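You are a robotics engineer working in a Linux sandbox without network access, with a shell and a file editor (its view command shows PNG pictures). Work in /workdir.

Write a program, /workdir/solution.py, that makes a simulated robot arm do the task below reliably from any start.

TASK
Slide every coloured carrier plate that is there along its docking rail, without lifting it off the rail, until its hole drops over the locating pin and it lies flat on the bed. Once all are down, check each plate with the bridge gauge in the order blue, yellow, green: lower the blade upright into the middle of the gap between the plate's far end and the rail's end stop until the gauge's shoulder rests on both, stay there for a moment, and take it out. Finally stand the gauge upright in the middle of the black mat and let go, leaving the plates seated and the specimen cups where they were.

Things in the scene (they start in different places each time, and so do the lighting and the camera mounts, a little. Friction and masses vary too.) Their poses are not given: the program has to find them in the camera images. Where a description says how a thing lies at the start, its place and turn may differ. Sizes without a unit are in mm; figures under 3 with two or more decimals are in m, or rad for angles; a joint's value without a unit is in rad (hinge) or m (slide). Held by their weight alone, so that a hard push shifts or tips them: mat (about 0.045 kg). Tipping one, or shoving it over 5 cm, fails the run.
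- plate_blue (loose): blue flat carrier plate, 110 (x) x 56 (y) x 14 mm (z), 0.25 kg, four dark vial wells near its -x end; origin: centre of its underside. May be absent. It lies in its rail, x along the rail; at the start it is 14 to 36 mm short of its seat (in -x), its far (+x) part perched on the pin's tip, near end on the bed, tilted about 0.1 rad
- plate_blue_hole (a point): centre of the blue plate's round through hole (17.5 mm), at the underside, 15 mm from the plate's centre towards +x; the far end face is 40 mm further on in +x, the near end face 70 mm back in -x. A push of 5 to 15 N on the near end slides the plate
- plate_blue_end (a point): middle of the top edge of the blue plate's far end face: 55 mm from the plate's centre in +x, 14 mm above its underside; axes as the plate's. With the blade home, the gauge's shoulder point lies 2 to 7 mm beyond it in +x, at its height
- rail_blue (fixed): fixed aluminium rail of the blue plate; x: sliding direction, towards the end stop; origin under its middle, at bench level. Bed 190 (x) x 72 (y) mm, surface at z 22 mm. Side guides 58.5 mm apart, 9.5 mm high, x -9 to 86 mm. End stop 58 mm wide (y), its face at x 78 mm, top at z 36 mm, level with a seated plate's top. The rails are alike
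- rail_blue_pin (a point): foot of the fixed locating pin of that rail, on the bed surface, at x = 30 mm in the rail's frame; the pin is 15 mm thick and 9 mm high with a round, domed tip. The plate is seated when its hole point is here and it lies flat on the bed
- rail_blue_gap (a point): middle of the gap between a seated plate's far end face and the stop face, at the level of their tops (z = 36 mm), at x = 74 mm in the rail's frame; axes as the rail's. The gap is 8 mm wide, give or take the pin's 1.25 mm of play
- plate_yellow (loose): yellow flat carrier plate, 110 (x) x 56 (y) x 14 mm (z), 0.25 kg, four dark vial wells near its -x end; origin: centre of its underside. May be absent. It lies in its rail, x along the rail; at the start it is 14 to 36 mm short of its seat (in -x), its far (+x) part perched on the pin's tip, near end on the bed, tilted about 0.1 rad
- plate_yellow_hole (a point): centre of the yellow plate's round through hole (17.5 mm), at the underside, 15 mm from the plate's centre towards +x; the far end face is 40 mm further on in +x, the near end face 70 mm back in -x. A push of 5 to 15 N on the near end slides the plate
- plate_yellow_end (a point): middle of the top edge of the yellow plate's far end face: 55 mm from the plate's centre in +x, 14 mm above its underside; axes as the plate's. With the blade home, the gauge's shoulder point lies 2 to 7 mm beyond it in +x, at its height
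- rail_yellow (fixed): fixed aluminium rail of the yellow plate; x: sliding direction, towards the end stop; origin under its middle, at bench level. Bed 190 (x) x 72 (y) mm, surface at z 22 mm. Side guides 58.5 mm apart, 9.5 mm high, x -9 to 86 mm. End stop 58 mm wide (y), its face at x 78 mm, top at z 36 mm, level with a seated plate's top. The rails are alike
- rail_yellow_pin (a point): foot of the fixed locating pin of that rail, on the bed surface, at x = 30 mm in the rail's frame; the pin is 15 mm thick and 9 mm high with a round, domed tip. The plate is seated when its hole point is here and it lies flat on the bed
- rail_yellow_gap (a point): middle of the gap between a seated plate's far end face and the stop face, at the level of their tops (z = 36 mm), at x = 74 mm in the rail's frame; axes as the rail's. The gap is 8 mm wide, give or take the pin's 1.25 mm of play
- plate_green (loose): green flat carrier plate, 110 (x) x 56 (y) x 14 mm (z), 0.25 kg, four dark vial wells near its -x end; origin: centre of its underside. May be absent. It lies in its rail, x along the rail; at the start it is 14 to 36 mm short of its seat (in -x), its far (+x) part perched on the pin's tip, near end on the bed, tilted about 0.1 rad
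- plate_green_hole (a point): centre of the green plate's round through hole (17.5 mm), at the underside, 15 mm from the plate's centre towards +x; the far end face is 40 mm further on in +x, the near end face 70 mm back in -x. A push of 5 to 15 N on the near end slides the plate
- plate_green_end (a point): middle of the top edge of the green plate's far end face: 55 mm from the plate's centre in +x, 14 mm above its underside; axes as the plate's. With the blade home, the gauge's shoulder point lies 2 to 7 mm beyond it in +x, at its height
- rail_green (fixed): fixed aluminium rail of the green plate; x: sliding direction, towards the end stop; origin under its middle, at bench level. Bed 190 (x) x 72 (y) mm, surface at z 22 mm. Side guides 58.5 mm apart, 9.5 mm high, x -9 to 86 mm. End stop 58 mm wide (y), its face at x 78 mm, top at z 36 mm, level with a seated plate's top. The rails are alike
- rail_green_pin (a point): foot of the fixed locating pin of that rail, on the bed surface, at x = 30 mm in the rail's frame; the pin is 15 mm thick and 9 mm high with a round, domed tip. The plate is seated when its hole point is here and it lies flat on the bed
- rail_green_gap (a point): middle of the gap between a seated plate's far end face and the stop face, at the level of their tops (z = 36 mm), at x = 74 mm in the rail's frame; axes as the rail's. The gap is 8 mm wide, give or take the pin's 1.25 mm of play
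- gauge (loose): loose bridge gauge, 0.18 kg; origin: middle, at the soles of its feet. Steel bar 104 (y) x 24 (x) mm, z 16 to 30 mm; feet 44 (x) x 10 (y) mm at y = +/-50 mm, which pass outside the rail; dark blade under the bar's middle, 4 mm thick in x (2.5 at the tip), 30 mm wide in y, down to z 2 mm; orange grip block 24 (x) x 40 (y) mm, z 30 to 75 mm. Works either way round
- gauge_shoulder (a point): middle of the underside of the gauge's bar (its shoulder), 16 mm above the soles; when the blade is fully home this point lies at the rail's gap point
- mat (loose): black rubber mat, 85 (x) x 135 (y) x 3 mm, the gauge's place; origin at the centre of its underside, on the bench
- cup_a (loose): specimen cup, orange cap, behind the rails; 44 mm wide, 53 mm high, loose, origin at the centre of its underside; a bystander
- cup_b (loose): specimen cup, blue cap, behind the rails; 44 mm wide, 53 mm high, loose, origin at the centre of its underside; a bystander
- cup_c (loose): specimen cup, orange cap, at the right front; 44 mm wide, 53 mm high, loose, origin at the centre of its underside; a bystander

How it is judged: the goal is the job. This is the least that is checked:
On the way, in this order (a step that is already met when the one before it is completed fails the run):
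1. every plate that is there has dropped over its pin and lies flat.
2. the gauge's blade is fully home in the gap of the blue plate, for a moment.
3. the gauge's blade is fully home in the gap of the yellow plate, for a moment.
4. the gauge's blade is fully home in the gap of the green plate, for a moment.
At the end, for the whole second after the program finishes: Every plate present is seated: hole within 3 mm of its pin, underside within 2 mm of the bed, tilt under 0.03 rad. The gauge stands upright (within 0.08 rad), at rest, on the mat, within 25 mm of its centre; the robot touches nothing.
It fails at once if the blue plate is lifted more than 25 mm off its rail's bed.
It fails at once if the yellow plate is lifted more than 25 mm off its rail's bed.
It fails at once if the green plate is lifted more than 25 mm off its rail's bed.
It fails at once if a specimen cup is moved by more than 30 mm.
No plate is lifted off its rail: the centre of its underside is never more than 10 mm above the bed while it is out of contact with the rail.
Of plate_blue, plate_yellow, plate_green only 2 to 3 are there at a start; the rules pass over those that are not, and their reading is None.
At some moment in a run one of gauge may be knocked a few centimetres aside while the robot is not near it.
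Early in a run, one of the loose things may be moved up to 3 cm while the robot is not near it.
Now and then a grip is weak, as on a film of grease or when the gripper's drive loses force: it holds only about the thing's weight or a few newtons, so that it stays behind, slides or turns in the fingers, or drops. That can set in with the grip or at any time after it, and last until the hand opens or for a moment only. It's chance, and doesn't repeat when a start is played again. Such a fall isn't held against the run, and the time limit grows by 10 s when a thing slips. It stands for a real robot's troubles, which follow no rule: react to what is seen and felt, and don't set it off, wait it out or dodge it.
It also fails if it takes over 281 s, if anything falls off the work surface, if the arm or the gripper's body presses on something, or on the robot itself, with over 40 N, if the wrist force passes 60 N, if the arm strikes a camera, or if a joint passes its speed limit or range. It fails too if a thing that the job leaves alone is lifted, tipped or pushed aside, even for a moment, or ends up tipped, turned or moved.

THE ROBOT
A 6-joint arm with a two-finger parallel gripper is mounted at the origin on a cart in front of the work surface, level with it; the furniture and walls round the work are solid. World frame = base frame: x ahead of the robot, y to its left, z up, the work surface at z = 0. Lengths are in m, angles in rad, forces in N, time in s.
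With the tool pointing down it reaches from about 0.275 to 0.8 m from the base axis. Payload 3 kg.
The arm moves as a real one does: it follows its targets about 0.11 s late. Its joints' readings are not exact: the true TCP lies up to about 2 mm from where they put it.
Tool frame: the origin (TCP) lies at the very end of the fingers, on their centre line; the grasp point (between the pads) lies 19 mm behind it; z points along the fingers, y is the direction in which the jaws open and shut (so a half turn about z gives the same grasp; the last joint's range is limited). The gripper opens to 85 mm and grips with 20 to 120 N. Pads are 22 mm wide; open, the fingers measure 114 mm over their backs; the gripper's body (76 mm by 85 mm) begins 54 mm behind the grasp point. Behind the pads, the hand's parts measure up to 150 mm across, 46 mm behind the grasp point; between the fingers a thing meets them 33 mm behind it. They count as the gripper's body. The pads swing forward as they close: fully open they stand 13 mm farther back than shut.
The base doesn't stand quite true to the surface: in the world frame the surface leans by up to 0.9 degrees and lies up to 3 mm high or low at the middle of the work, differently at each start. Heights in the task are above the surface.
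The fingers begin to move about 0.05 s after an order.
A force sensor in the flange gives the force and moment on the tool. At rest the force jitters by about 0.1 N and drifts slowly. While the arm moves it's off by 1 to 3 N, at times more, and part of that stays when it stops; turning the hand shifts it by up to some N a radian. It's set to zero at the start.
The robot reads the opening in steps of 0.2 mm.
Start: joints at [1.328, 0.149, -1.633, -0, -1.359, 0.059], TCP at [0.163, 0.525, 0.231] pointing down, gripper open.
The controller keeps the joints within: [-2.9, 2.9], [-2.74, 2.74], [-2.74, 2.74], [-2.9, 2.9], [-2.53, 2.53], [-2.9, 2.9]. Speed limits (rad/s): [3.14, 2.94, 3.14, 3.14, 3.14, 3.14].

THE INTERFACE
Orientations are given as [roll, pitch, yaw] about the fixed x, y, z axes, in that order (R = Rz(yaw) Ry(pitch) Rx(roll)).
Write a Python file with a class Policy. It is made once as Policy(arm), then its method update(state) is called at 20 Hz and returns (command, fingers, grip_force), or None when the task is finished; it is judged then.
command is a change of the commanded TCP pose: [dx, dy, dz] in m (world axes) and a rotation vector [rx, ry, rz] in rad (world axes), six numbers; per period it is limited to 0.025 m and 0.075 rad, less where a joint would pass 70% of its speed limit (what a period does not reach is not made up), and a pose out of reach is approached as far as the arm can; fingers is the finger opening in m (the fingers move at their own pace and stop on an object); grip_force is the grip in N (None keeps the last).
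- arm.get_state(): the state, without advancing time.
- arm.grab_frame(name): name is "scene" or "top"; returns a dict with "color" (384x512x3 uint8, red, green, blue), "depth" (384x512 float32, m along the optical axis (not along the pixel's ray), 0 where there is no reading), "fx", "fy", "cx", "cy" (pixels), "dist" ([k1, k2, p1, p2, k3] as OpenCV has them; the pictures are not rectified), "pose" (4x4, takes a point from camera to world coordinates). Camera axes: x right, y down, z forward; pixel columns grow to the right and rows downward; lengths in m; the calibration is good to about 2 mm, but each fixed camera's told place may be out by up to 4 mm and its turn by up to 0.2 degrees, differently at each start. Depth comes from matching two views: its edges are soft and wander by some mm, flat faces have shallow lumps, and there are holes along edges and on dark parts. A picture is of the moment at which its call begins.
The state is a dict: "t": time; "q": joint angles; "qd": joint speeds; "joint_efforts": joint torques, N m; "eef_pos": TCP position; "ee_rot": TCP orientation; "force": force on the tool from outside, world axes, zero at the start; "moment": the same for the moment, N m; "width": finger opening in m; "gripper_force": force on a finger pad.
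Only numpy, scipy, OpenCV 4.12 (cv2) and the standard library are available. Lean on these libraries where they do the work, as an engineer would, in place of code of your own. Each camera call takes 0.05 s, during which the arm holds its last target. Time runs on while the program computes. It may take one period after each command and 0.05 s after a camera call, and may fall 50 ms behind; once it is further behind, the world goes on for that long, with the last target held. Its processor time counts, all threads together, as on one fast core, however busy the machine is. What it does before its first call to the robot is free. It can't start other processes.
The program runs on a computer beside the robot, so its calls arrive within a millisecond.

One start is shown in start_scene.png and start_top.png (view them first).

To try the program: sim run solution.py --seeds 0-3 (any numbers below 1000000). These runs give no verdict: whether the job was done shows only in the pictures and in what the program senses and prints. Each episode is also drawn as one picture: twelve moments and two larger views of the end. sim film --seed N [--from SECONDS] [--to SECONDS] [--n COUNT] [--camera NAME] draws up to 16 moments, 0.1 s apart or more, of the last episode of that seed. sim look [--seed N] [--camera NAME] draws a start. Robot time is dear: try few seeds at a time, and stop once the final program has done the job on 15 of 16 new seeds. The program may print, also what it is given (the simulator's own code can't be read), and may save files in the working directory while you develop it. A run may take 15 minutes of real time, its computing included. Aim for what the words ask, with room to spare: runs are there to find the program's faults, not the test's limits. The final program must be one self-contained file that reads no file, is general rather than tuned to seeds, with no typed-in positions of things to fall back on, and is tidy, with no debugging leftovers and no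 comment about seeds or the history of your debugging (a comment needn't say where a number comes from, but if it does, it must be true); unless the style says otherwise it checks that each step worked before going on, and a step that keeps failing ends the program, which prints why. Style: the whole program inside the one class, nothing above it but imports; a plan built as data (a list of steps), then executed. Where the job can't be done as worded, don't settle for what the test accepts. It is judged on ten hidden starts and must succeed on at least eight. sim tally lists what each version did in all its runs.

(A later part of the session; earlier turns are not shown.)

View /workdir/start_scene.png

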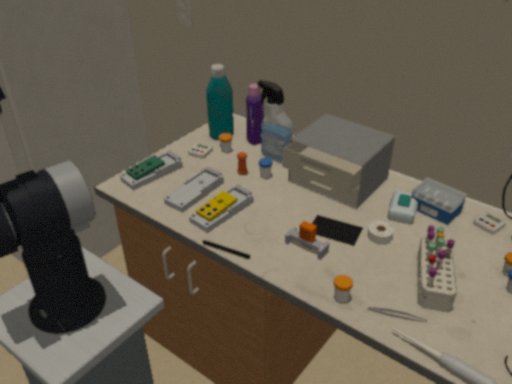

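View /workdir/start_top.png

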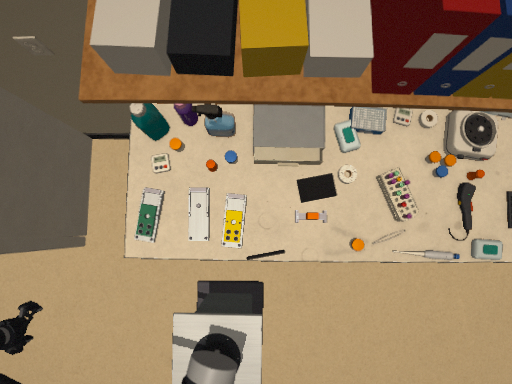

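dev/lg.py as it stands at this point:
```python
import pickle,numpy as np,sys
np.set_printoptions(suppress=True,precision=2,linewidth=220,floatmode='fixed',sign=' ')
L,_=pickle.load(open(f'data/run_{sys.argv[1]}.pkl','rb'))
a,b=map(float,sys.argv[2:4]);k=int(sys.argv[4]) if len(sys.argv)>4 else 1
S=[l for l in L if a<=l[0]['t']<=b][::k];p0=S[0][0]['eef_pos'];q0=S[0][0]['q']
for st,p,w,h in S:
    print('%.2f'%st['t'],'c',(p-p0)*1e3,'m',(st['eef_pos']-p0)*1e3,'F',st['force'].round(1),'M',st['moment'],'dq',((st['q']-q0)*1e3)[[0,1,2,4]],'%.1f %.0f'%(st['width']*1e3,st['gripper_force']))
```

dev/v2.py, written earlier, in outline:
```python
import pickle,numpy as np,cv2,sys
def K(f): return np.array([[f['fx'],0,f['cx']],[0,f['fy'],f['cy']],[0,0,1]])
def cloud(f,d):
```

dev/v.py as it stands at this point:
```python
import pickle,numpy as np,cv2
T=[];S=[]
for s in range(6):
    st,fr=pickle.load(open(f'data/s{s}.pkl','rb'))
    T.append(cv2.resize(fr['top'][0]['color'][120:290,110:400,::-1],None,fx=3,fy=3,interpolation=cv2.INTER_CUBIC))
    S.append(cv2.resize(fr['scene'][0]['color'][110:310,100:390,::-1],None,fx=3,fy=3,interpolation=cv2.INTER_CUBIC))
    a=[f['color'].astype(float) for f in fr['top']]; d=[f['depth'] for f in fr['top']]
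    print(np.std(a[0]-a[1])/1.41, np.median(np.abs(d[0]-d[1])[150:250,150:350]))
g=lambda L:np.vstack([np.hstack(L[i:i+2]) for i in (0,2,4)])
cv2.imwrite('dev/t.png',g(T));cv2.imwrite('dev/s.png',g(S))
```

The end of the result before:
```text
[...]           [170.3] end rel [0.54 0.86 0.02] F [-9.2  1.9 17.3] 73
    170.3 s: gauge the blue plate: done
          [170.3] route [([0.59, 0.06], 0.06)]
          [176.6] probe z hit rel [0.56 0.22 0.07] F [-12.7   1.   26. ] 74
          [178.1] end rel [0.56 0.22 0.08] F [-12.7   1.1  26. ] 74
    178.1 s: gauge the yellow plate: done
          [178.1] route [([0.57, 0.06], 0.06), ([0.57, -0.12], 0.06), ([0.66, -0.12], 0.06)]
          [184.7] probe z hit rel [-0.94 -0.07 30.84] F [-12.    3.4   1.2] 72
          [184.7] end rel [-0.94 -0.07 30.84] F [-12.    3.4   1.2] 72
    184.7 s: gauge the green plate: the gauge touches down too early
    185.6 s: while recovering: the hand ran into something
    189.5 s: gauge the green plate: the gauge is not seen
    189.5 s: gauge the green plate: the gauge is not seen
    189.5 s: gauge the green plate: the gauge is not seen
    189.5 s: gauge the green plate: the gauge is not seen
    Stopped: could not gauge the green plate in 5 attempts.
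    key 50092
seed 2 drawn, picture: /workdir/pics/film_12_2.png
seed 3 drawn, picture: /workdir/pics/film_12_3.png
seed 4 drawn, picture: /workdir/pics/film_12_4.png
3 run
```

```bash
cd /workdir; python3 dev/lg.py 50092 182 186 3; python3 dev/lg.py 46642 76.5 80 4;  python3 dev/lg.py 46642 88.5 91 2; cat > dev/vv.py <<'E'
import pickle,numpy as np,cv2,sys
sys.path.insert(0,'dev');from v2 import proj
k=sys.argv[1];L,V=pickle.load(open(f'data/run_{k}.pkl','rb'))
print([round(v[0],1) for v in V]);p=np.array(eval(sys.argv[2]));rows=[]
for i in map(int,sys.argv[3:]):
    r=[]
    for n in('top','scene'):
        f=V[i][1][n];u,v=proj(f,p).astype(int);c=f['color'].astype(np.uint8)[v-40:v+40,u-40:u+40,::-1]
        r.append(cv2.resize(c,None,fx=7,fy=7,interpolation=cv2.INTER_CUBIC))
    rows.append(np.hstack(r))
cv2.imwrite('dev/t.png',np.vstack(rows))
E
python3 dev/vv.py 50092 .66,-.12,.05 -1; cp dev/t.png dev/s.png;  python3 dev/vv.py 46642 .6,-.25,.05 -1; python3 -c "
import cv2,numpy as np;cv2.imwrite('dev/t.png',np.vstack([cv2.imread('dev/s.png'),cv2.imread('dev/t.png')]))"; sim film --seed 4 --from 183.5 --to 187 --n 4;  sim film --seed 3 --from 77 --to 90.5 --n 8
```

View /workdir/dev/t.png

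```text
182.03 c [ 0.42 -0.23  0.82] m [ 0.00  0.00  0.00] F [ 0.20  3.60 -2.60] M [ 0.12  0.34  0.01] dq [ 0.00  0.00  0.00  0.00] 39.2 71
182.18 c [ 1.43 -0.23  0.81] m [ 0.06 -0.15  0.07] F [ 0.80  3.60 -2.50] M [ 0.14  0.33  0.01] dq [-0.37  0.23  0.51 -0.50] 39.2 71
182.38 c [14.49 -0.23  0.67] m [ 1.80 -0.43  0.41] F [-0.50  3.10 -2.10] M [ 0.13  0.40  0.01] dq [-0.37  3.96  5.35 -1.32] 39.2 71
182.53 c [37.03 -0.23  0.43] m [14.35 -2.55  0.80] F [-0.30  3.60 -3.20] M [ 0.15  0.38  0.01] dq [-0.37 34.12 39.80 -4.38] 39.2 71
182.68 c [61.95 -0.23  0.17] m [36.35 -3.28  0.33] F [ 0.30  3.40 -2.90] M [ 0.12  0.36  0.01] dq [  4.29  87.40 100.31 -11.16] 39.2 71
182.83 c [82.12 -0.23 -0.05] m [60.82 -3.55 -0.26] F [ 1.30  3.70 -2.60] M [ 0.12  0.30 -0.00] dq [ 11.38 145.76 168.89 -21.24] 39.2 71
182.98 c [90.42 -0.23 -0.13] m [80.79 -3.62 -1.04] F [ 0.70  3.40 -2.10] M [ 0.13  0.30  0.01] dq [ 16.92 193.39 226.32 -31.20] 39.2 71
183.13 c [90.42 -0.23 -0.13] m [89.14 -2.80 -1.79] F [ 0.60  3.40 -2.70] M [ 0.11  0.32 -0.03] dq [ 21.55 213.99 250.76 -36.18] 39.2 71
183.28 c [90.47 -0.22 -0.13] m [89.16 -1.12 -2.01] F [-3.10  3.00 -3.00] M [ 0.00  0.91 -0.18] dq [ 24.65 214.60 251.34 -37.97] 39.2 71
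183.48 c [90.81 -0.11 -0.13] m [89.19 -0.26 -2.05] F [-5.40  1.30 -2.40] M [-0.15  1.38 -0.35] dq [ 26.35 214.61 251.30 -38.43] 39.2 71
183.63 c [90.85 -0.10 -0.13] m [89.18  0.03 -2.07] F [-4.90  1.40 -3.00] M [-0.15  1.35 -0.36] dq [ 26.82 214.61 251.30 -38.64] 39.2 71
183.78 c [90.85 -0.10 -0.13] m [89.17  0.08 -2.07] F [-4.60  1.20 -2.50] M [-0.16  1.36 -0.37] dq [ 26.89 214.61 251.30 -38.67] 39.2 71
183.98 c [90.83 -0.11 -2.38] m [89.18  0.08 -2.07] F [-4.40  0.80 -2.50] M [-0.15  1.35 -0.36] dq [ 26.90 214.61 251.30 -38.67] 39.2 71
184.13 c [90.80 -0.11 -4.63] m [89.15  0.11 -2.24] F [-4.40  2.10 -1.10] M [-0.02  1.19 -0.27] dq [ 26.93 214.89 251.33 -38.64] 39.2 71
184.28 c [90.78 -0.12 -6.88] m [89.25  0.05 -4.31] F [-6.80  2.80 -0.50] M [ 0.04  1.61 -0.36] dq [ 26.92 218.34 251.29 -36.06] 39.2 71
184.43 c [90.75 -0.13 -9.13] m [89.37 -0.02 -6.53] F [-8.90  3.60 -0.80] M [ 0.04  1.99 -0.48] dq [ 26.90 222.05 251.26 -33.20] 39.2 71
184.58 c [ 90.73  -0.14 -11.38] m [89.59 -0.10 -8.25] F [-12.20   4.00   0.50] M [ 0.02  2.46 -0.63] dq [ 26.89 224.99 251.23 -30.51] 39.2 72
184.73 c [90.76 -0.13 -6.31] m [89.84 -0.17 -9.35] F [-9.90  2.90 -1.00] M [ 0.01  2.32 -0.58] dq [ 26.89 226.97 251.23 -28.34] 39.2 71
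184.88 c [90.76 -0.13  3.58] m [89.83 -0.17 -9.35] F [-9.50  2.70 -1.10] M [ 0.01  2.25 -0.58] dq [ 26.89 226.97 251.23 -28.36] 39.2 71
185.03 c [90.76 -0.13 14.63] m [88.96  0.18 -4.31] F [ 0.20  3.30 -4.20] M [ 0.13  0.46 -0.02] dq [ 26.96 219.27 253.25 -40.07] 39.2 71
185.18 c [90.76 -0.13 19.86] m [89.29 -0.04 10.22] F [-5.40  3.20 -2.90] M [ 0.19  1.45 -0.26] dq [ 26.93 200.35 261.04 -64.53] 39.2 71
185.33 c [89.70 -1.96 19.88] m [89.38 -0.01 17.28] F [-7.00  3.40 -3.70] M [ 0.19  1.71 -0.32] dq [ 26.93 190.86 264.27 -75.40] 39.2 71
185.48 c [ 84.69 -10.66  19.96] m [ 89.34   0.00  18.39] F [-7.20  3.20 -4.70] M [ 0.21  2.00 -0.39] dq [ 26.91 189.03 264.26 -76.55] 39.2 71
185.63 c [88.98 -2.43 20.74] m [88.77 -5.27 22.34] F [-4.10  2.20 -3.80] M [ 0.13  1.27 -0.20] dq [ 18.80 182.61 263.91 -78.13] 39.2 71
185.78 c [88.98 -2.43 20.74] m [89.41 -3.17 22.95] F [ 0.90  3.20 -1.00] M [ 0.13  0.21  0.02] dq [ 21.97 181.86 264.02 -77.86] 59.9 0
185.93 c [88.98 -2.43 20.74] m [89.47 -2.84 22.94] F [ 0.30  3.40 -0.90] M [ 0.12  0.21  0.01] dq [ 22.47 181.86 264.01 -77.86] 69.9 0
76.50 c [-0.61 -0.41  0.06] m [ 0.00  0.00  0.00] F [-0.00 -1.50 -1.80] M [ 0.03  0.35 -0.02] dq [ 0.00  0.00  0.00  0.00] 39.2 71
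76.70 c [-0.47 -0.17  3.50] m [-0.13 -0.33  0.00] F [-0.40 -1.10 -1.70] M [ 0.04  0.36 -0.01] dq [-0.53 -0.00  0.00 -0.00] 39.2 71
76.90 c [-0.28  0.15  8.16] m [-1.31  0.48  0.66] F [ 5.30 -2.10 -3.60] M [-0.14 -0.71  0.03] dq [-0.49 -1.95  0.32 -6.84] 39.2 71
77.10 c [-0.10  0.46 12.65] m [-1.03  0.82  7.81] F [ 0.50 -0.90 -2.10] M [ 0.05  0.32 -0.01] dq [ -0.51 -13.11   2.51 -19.12] 39.2 71
77.30 c [  0.02   0.66  15.56] m [-0.72 -0.09 13.48] F [ 0.30 -1.80 -3.00] M [ 0.05  0.37 -0.02] dq [ -0.52 -21.34   4.46 -27.04] 39.2 71
77.50 c [-0.03  0.57 17.45] m [-0.51 -0.43 16.23] F [-0.40 -2.00 -2.60] M [ 0.05  0.36 -0.02] dq [ -0.53 -25.14   5.75 -31.24] 39.2 71
77.70 c [-0.65 -0.47 29.97] m [-1.13 -0.14 20.75] F [-0.40 -1.20 -4.00] M [ 0.05  0.40 -0.01] dq [ -0.53 -32.27   7.69 -42.39] 39.2 71
77.90 c [-0.65 -0.47 29.97] m [ 0.18 -0.56 31.73] F [-0.20 -1.70 -2.40] M [ 0.03  0.36 -0.02] dq [ -0.52 -47.29  12.75 -57.63] 39.2 71
78.15 c [-0.29 -2.45 29.97] m [-0.08 -0.42 31.69] F [-0.30 -1.40 -2.80] M [ 0.04  0.37 -0.01] dq [ -0.52 -47.44  12.73 -58.70] 39.2 71
78.35 c [-0.09 -3.53 29.97] m [ 1.53 -1.36 34.18] F [ 0.20 -1.80 -2.00] M [ 0.03  0.34 -0.01] dq [ -1.61 -47.45  18.07 -62.40] 39.2 71
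78.55 c [-0.13 -3.53 29.51] m [ 1.13 -2.59 32.94] F [-0.10 -2.20 -2.60] M [ 0.03  0.38 -0.03] dq [ -5.53 -44.39  19.86 -63.23] 39.2 71
78.80 c [-0.49 -3.57 25.52] m [-0.09 -3.08 29.78] F [-0.20 -1.50 -1.80] M [ 0.05  0.35 -0.01] dq [ -7.66 -39.68  19.87 -63.25] 39.2 71
79.00 c [-0.49 -3.57 25.52] m [ 0.31 -3.53 27.39] F [-0.60 -1.80 -1.40] M [ 0.04  0.36 -0.03] dq [ -8.28 -35.29  19.86 -58.40] 39.2 71
79.25 c [-1.61 -3.35 23.71] m [ 1.09 -3.92 27.68] F [ 0.20 -1.10 -1.00] M [ 0.03  0.32 -0.02] dq [ -8.32 -35.24  19.81 -55.32] 39.2 71
79.45 c [-1.45 -3.63 21.31] m [-1.05 -2.99 24.46] F [-0.30 -1.30 -2.00] M [ 0.05  0.38 -0.02] dq [ -8.31 -35.22  12.89 -50.05] 39.2 71
79.65 c [-0.20 -4.16 18.93] m [-1.47 -3.25 20.94] F [-0.40 -2.00 -1.90] M [ 0.03  0.36 -0.01] dq [ -8.98 -29.86  12.05 -45.68] 39.2 71
79.85 c [ 1.15 -3.92 16.55] m [-1.95 -3.61 16.77] F [ 0.20 -1.70 -1.80] M [ 0.03  0.36 -0.02] dq [ -9.68 -22.90  12.05 -41.82] 39.2 71
88.53 c [ 0.93 22.75 -0.57] m [ 0.00  0.00  0.00] F [ 0.40 -1.80 -1.70] M [-0.00  0.36 -0.03] dq [ 0.00  0.00  0.00  0.00] 39.2 71
88.62 c [ 1.63 39.13 -0.53] m [  0.68  15.21   0.03] F [ 0.10 -2.20 -2.60] M [ 0.01  0.37 -0.02] dq [ 26.56  -8.77 -11.68   4.57] 39.2 71
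88.72 c [ 2.36 56.08 -0.49] m [  1.38  31.22   0.07] F [ 0.20 -3.00 -2.10] M [-0.00  0.36 -0.04] dq [ 54.84 -17.07 -22.81   8.93] 39.2 71
88.83 c [ 3.10 73.45 -0.45] m [  2.12  47.88   0.11] F [ 0.50 -1.50 -2.00] M [ 0.01  0.37 -0.02] dq [ 84.60 -24.68 -33.11  13.04] 39.2 71
88.92 c [ 3.86 91.09 -0.41] m [  2.84  65.04   0.16] F [-0.40 -0.70 -1.60] M [ 0.01  0.37 -0.01] dq [115.50 -31.43 -42.40  16.78] 39.2 71
89.03 c [  4.62 108.84  -0.37] m [  3.58  82.52   0.23] F [-0.50 -1.30 -2.40] M [-0.00  0.37 -0.02] dq [147.23 -37.18 -50.46  20.15] 39.2 71
89.12 c [  5.38 126.56  -0.33] m [   4.33  100.20    0.31] F [-0.90 -2.20 -2.90] M [-0.01  0.38 -0.02] dq [179.52 -41.74 -57.13  23.07] 39.2 71
89.22 c [  6.13 144.08  -0.29] m [   5.08  117.94    0.38] F [-0.90 -2.20 -2.40] M [-0.01  0.37 -0.02] dq [212.03 -45.03 -62.30  25.53] 39.2 71
89.33 c [  6.87 161.26  -0.25] m [   5.81  135.58    0.46] F [ 0.10 -1.10 -1.50] M [-0.01  0.37 -0.02] dq [244.39 -47.01 -65.93  27.48] 39.2 71
89.42 c [  7.58 177.94  -0.21] m [   6.55  152.96    0.52] F [-0.10 -1.10 -3.00] M [-0.00  0.37 -0.01] dq [276.26 -47.68 -68.00  28.92] 39.2 71
89.53 c [  8.27 193.98  -0.17] m [   7.34  169.94    0.91] F [-0.90 -1.10 -1.30] M [-0.00  0.36 -0.01] dq [307.30 -47.68 -68.63  29.84] 39.2 71
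89.62 c [  8.93 209.21  -0.14] m [   7.92  186.33    1.61] F [ 0.60 -1.90 -1.90] M [-0.01  0.36 -0.02] dq [337.17 -47.68 -68.63  30.36] 39.2 71
89.72 c [  9.54 223.49  -0.10] m [   7.97  201.90    2.23] F [ 0.50 -0.30 -3.40] M [-0.02  0.37 -0.00] dq [365.48 -47.68 -68.63  30.40] 39.2 71
89.83 c [ 10.10 236.66  -0.07] m [   7.34  216.46    1.63] F [-0.70 -1.80 -2.90] M [-0.03  0.41 -0.03] dq [391.97 -45.71 -68.56  30.38] 39.2 71
89.92 c [ 10.62 248.57  -0.05] m [   7.82  230.12    0.41] F [ 0.20 -1.70 -2.70] M [-0.04  0.40 -0.04] dq [416.37 -39.30 -64.46  30.39] 39.2 71
90.03 c [ 11.07 259.06  -0.02] m [   9.66  242.84    0.51] F [-1.00 -1.20 -2.70] M [-0.02  0.38 -0.02] dq [438.47 -32.47 -57.41  30.40] 39.2 71
90.12 c [ 11.45 267.99  -0.00] m [  11.07  254.24    0.69] F [-0.20 -1.80 -2.00] M [-0.02  0.36 -0.02] dq [458.05 -26.69 -51.26  30.41] 39.2 71
90.22 c [  11.76  275.20    0.02] m [  12.03  264.12    0.81] F [-0.90 -2.10 -1.70] M [-0.03  0.37 -0.03] dq [474.90 -21.83 -46.16  30.40] 39.2 71
90.33 c [  11.99  280.54    0.03] m [  12.56  272.26    0.88] F [-0.30 -1.30 -2.90] M [-0.04  0.37 -0.02] dq [488.80 -17.75 -41.74  29.56] 39.2 71
90.42 c [  12.13  283.86    0.04] m [  12.30  278.37    0.66] F [-0.10 -1.00 -2.20] M [-0.03  0.36 -0.00] dq [499.54 -14.50 -38.18  26.54] 39.2 71
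90.53 c [  12.18  285.00    0.04] m [  12.38  282.66    0.61] F [ 0.50 -2.30 -2.50] M [-0.04  0.36 -0.02] dq [506.90 -12.19 -35.64  25.38] 39.2 71
90.62 c [  12.18  285.00    0.04] m [  12.37  284.86    0.58] F [ 0.60 -1.70 -2.10] M [-0.03  0.36 -0.01] dq [510.70 -10.98 -34.27  24.53] 39.2 71
90.72 c [  12.18  285.00    0.04] m [  12.32  285.31    0.57] F [ 0.50 -2.00 -2.10] M [-0.04  0.37 -0.02] dq [511.53 -10.73 -33.95  24.11] 39.2 71
90.83 c [  14.40  285.00    0.07] m [  12.27  285.28    0.55] F [ 0.30 -2.00 -2.10] M [-0.04  0.37 -0.02] dq [511.53 -10.73 -33.95  23.89] 39.2 71
90.97 c [  27.18  285.00    0.27] m [  12.99  285.45    0.71] F [-1.10 -2.10 -2.40] M [-0.07  0.46 -0.04] dq [511.54  -9.15 -31.62  23.02] 39.2 71
[0.0, 63.4, 63.9, 92.8, 118.4, 133.9, 149.5, 189.5, 189.5, 189.5, 189.5]
[0.0, 45.5, 45.9, 69.6, 103.7, 123.2, 142.5, 163.1, 190.1, 211.2, 211.6]
picture: /workdir/pics/part_1_4.png
picture: /workdir/pics/part_2_3.png
```

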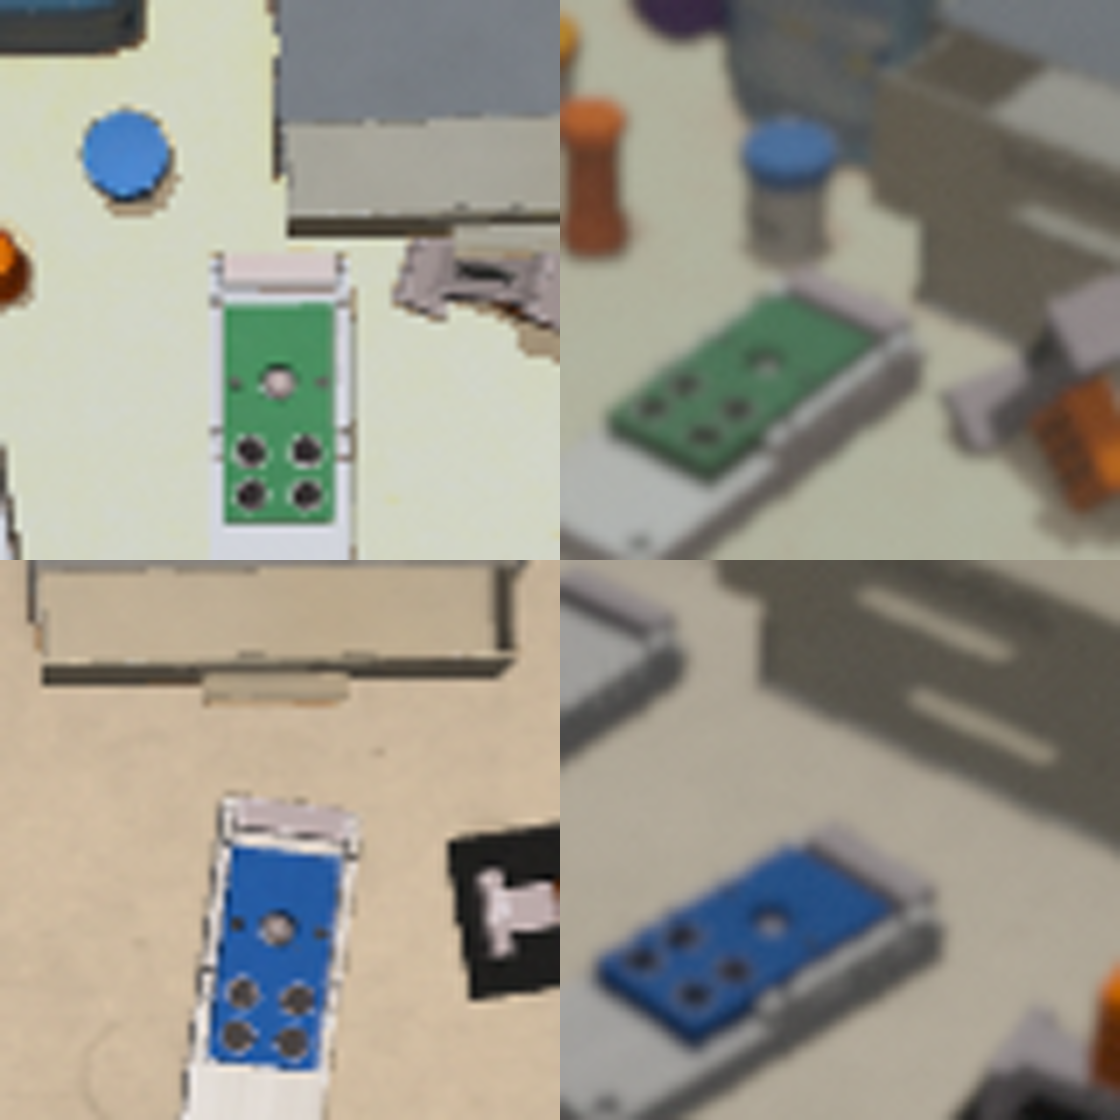

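View /workdir/pics/part_2_3.png

```bash
cd /workdir; cat > dev/v5.py <<'E'
import sys;sys.path.insert(0,'dev')
from v2 import *
# side elevation of the drawer front, from the scene camera's colour picture
out=[]
for s,x in ((4,.681),(2,.683),(0,.69)):
  st,fr=pickle.load(open(f'data/s{s}.pkl','rb'))
  f=fr['scene'][0];c=np.mean([g['color'] for g in fr['scene']],0)
  Z,Y=np.meshgrid(np.arange(.2,-.01,-.0005),np.arange(-.05,-.42,-.0005),indexing='ij')
  im=cv2.remap(np.clip(c*1.6,0,255).astype(np.uint8)[...,::-1],proj(f,np.dstack([Z*0+x,Y,Z])),None,cv2.INTER_CUBIC)
  for z in np.arange(0,.2,.02): cv2.line(im,(0,int((.2-z)*2000)),(740,int((.2-z)*2000)),(0,200,0));cv2.putText(im,'%.2f'%z,(0,int((.2-z)*2000)),0,.4,(0,0,255))
  f=fr['top'][0];c=np.mean([g['color'] for g in fr['top']],0)
  X,Y=np.meshgrid(np.arange(.77,.56,-.0005)[:420],np.arange(-.05,-.42,-.0005),indexing='ij')
  im2=cv2.remap(c.astype(np.uint8)[...,::-1],proj(f,np.dstack([X,Y,X*0+.125])),None,cv2.INTER_CUBIC)
  for z in np.arange(.58,.76,.02): cv2.line(im2,(0,int((.77-z)*2000)),(740,int((.77-z)*2000)),(0,200,0));cv2.putText(im2,'%.2f'%z,(0,int((.77-z)*2000)),0,.4,(0,0,255))
  out.append(np.hstack([im[:420],im2]))
cv2.imwrite('dev/s.png',np.vstack(out))
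E
python3 dev/v5.py
```

View /workdir/dev/s.png

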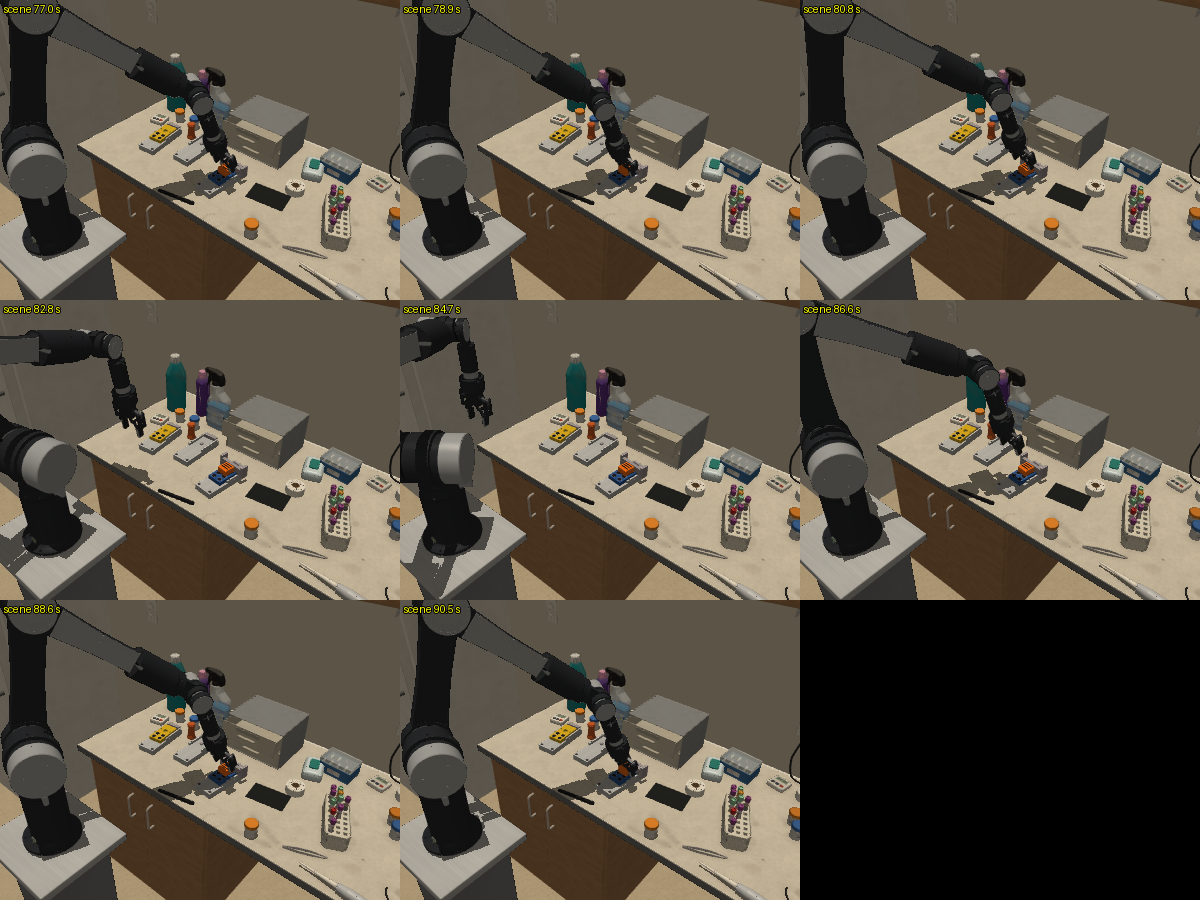

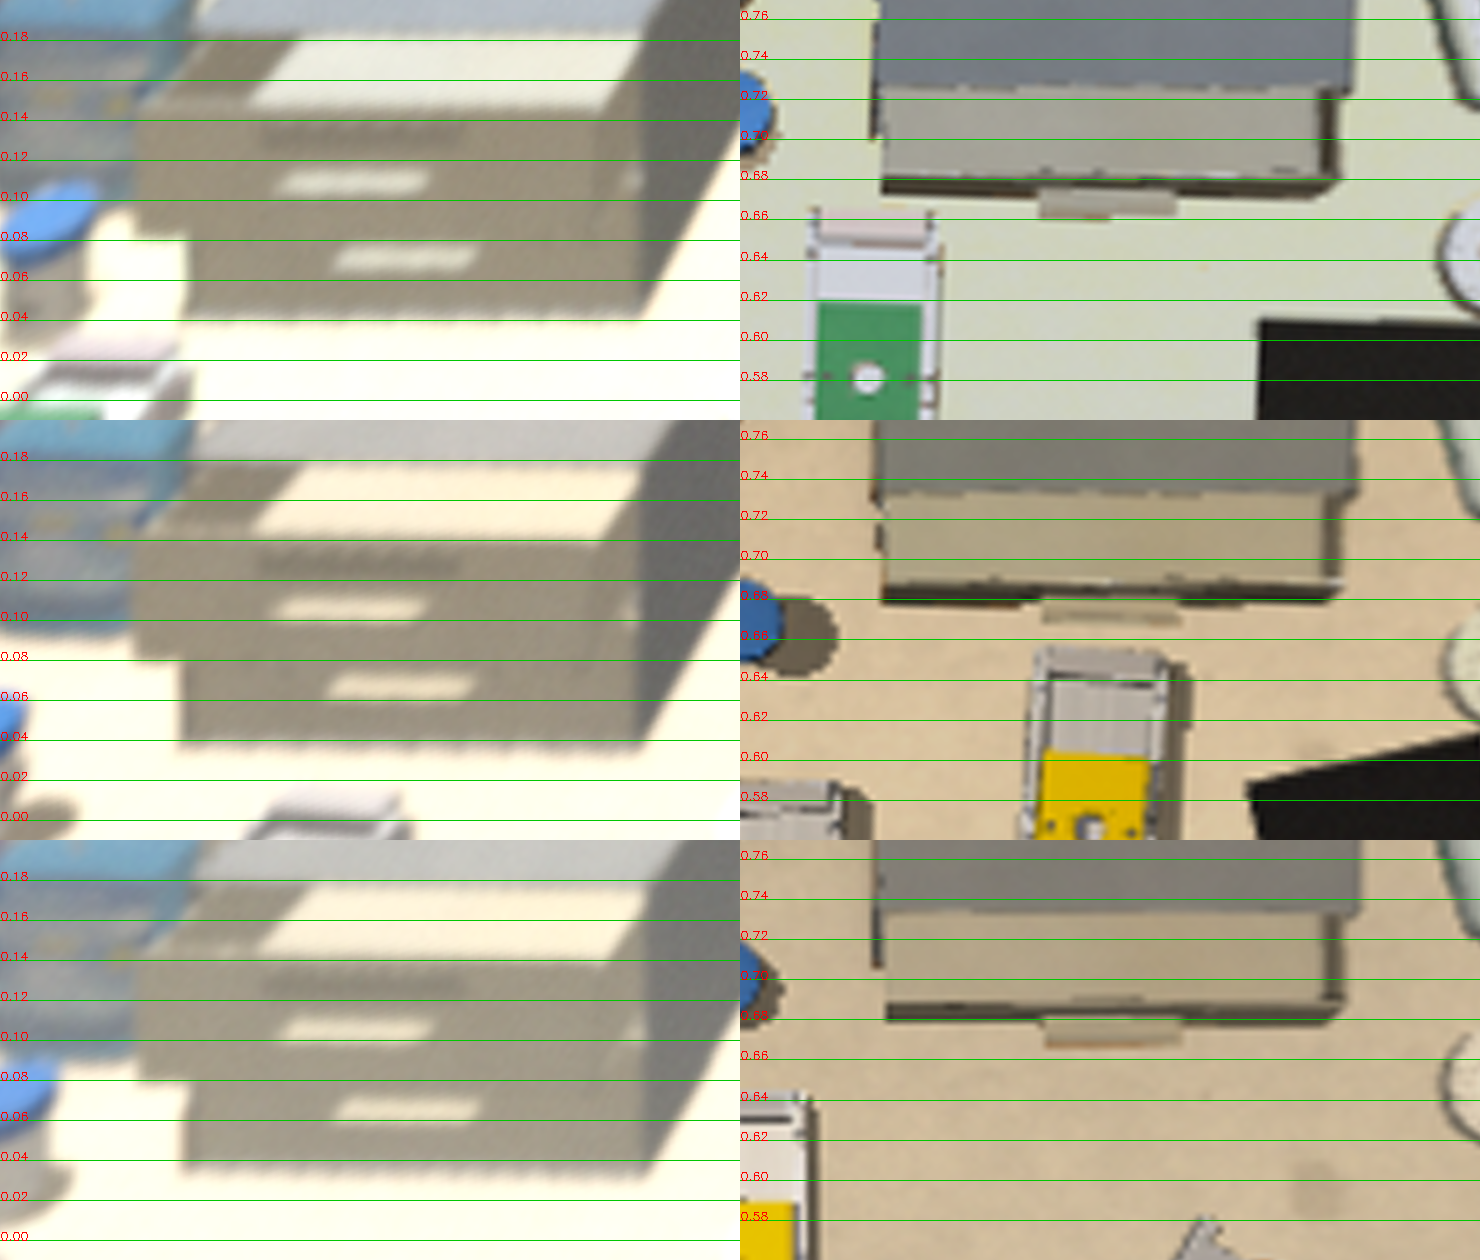

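```bash
cd /workdir; cat > dev/desc.py <<'E'
import pickle,numpy as np,sys
np.set_printoptions(suppress=True,precision=1,linewidth=220,floatmode='fixed',sign=' ')
for k in sys.argv[1:]:
    L,_=pickle.load(open(f'data/run_{k}.pkl','rb'))
    P=np.array([l[1] for l in L]);M=np.array([l[0]['eef_pos'] for l in L]);dz=np.diff(P[:,2]);i=0
    while i<len(dz):
        j=i
        while j<len(dz) and abs(dz[j]-dz[i])<1e-6: j+=1
        if j-i>15 and -.0008<dz[i]<-.0004 and L[i][3]:
            print(k,'%.0f'%L[i][0]['t'],'x',(M-P)[i:j:4,0]*1e3,'ymax %.1f'%abs((M-P)[i+8:j,1]*1e3).max())
        i=max(j,i+1)
E
python3 dev/desc.py 46793 50092
cat > dev/kin.py <<'E'
import pickle,numpy as np
from scipy.spatial.transform import Rotation as R
from scipy.optimize import least_squares
def fk(q,p,sg):
    r=R.from_euler('z',q[0]);x=np.array([0,0,p[0]])
    r=r*R.from_euler('y',q[1]);x=x+r.apply([p[4],0,p[1]])
    r=r*R.from_euler('y',-q[2]);x=x+r.apply([p[5],0,p[2]])
    r=r*R.from_euler('z',sg[0]*q[3])*R.from_euler('y',-q[4]);x=x+r.apply([0,0,p[3]])
    return x,r*R.from_euler('z',sg[1]*q[5]+np.pi)
if __name__=='__main__':
  L=pickle.load(open('data/run_50092.pkl','rb'))[0][::60]
  for sg in((1,1),(-1,1),(1,-1),(-1,-1)):
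    f=least_squares(lambda p:np.concatenate([fk(l[0]['q'],p,sg)[0]-l[0]['eef_pos'] for l in L]),[.3,.4,.4,.3,0,0])
    print(sg,f.x.round(4),abs(f.fun).max(),max((fk(l[0]['q'],f.x,sg)[1]*R.from_euler('xyz',l[0]['ee_rot']).inv()).magnitude() for l in L))
E
python3 dev/kin.py
```

```text
46793 79 x [ 0.3  0.3  1.5  2.5  1.6  0.5  0.3  0.2  0.1  0.1  0.1] ymax 0.5
46793 82 x [ 0.3  0.1  0.6  2.0  2.0  0.5  0.3  0.1  0.1  0.1] ymax 0.4
46793 85 x [ 0.2 -0.0  0.4  1.7  2.5  0.7  0.3  0.1  0.1  0.0  0.0  0.0  0.0  0.0  0.0] ymax 0.8
46793 104 x [ 0.5 -0.0 -0.6  0.2 -0.0  0.0  0.0  0.0  0.0  0.0  0.0  0.0  0.0  0.0  0.0] ymax 0.4
46793 112 x [ 1.3 -0.1 -0.4 -0.4 -0.4 -0.4 -0.5 -0.5 -0.5 -0.5 -0.5 -0.5 -0.5 -0.5] ymax 0.4
46793 128 x [-0.3 -0.6 -1.3 -0.2 -0.6 -0.5 -0.5 -0.5 -0.5 -0.5 -0.5 -0.5 -0.5 -0.5] ymax 0.4
46793 144 x [-0.5 -0.9  0.3  0.1 -0.4 -0.4 -0.4 -0.4 -0.4 -0.4 -0.5 -0.5 -0.5 -0.5] ymax 0.8
46793 161 x [-0.7 -0.6  0.3  0.1 -0.4 -0.4 -0.4 -0.4 -0.4 -0.4 -0.5 -0.5 -0.5 -0.5] ymax 0.8
50092 78 x [ 0.3  0.4  1.4  2.2  0.6  0.3  0.1  0.1  0.1  0.0  0.0  0.0  0.0  0.0] ymax 2.1
50092 86 x [ 0.7 -0.2 -0.4 -0.5 -0.4 -0.4 -0.5 -0.5 -0.5 -0.5 -0.5 -0.5 -0.5 -0.5] ymax 0.1
50092 101 x [-0.5  0.1  0.4 -0.6 -0.7 -0.6 -0.5 -0.5 -0.5 -0.5 -0.5 -0.5 -0.5 -0.5] ymax 0.7
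50092 109 x [ 0.6  1.2 -0.1 -0.3 -0.4 -0.4 -0.4 -0.4 -0.4] ymax 0.4
50092 111 x [-0.2 -0.3  0.2  1.5  0.8 -0.0 -0.2 -0.3 -0.3 -0.3 -0.3 -0.3 -0.3 -0.2] ymax 1.5
50092 127 x [ 0.2  0.1 -0.3  1.8  0.4 -0.1 -0.2 -0.3 -0.3 -0.3 -0.4 -0.4 -0.4 -0.4] ymax 0.8
50092 142 x [ 0.1 -0.0 -0.8 -0.4 -0.4 -0.4 -0.3 -0.3 -0.3 -0.3 -0.3 -0.3 -0.4 -0.4] ymax 0.7
50092 158 x [-0.1 -0.4 -0.9 -0.0 -0.4 -0.3 -0.3 -0.3 -0.3 -0.3 -0.3 -0.3 -0.4 -0.4] ymax 0.7
50092 166 x [ 0.5  1.5  0.7  0.2  0.1  0.0 -0.0 -0.0 -0.0 -0.1 -0.1 -0.3 -0.3 -0.3] ymax 0.6
50092 174 x [ 0.2  0.2  1.2  2.3  1.3  0.2 -0.1 -0.2 -0.3 -0.3 -0.3 -0.2 -0.2 -0.2] ymax 0.8
(1, 1) [0.3822 0.3874 0.503  0.396  0.0067 0.035 ] 0.0337238588092945 2.4584016024087757e-10
(-1, 1) [-0.092   0.3136  0.4115  0.0571  0.0495 -0.1768] 0.12015708237976537 0.9285373886800553
(1, -1) [0.3822 0.3874 0.503  0.396  0.0067 0.035 ] 0.0337238588092945 2.1814406688545476
(-1, -1) [-0.092   0.3136  0.4115  0.0571  0.0495 -0.1768] 0.12015708237976537 1.538264398656359
```

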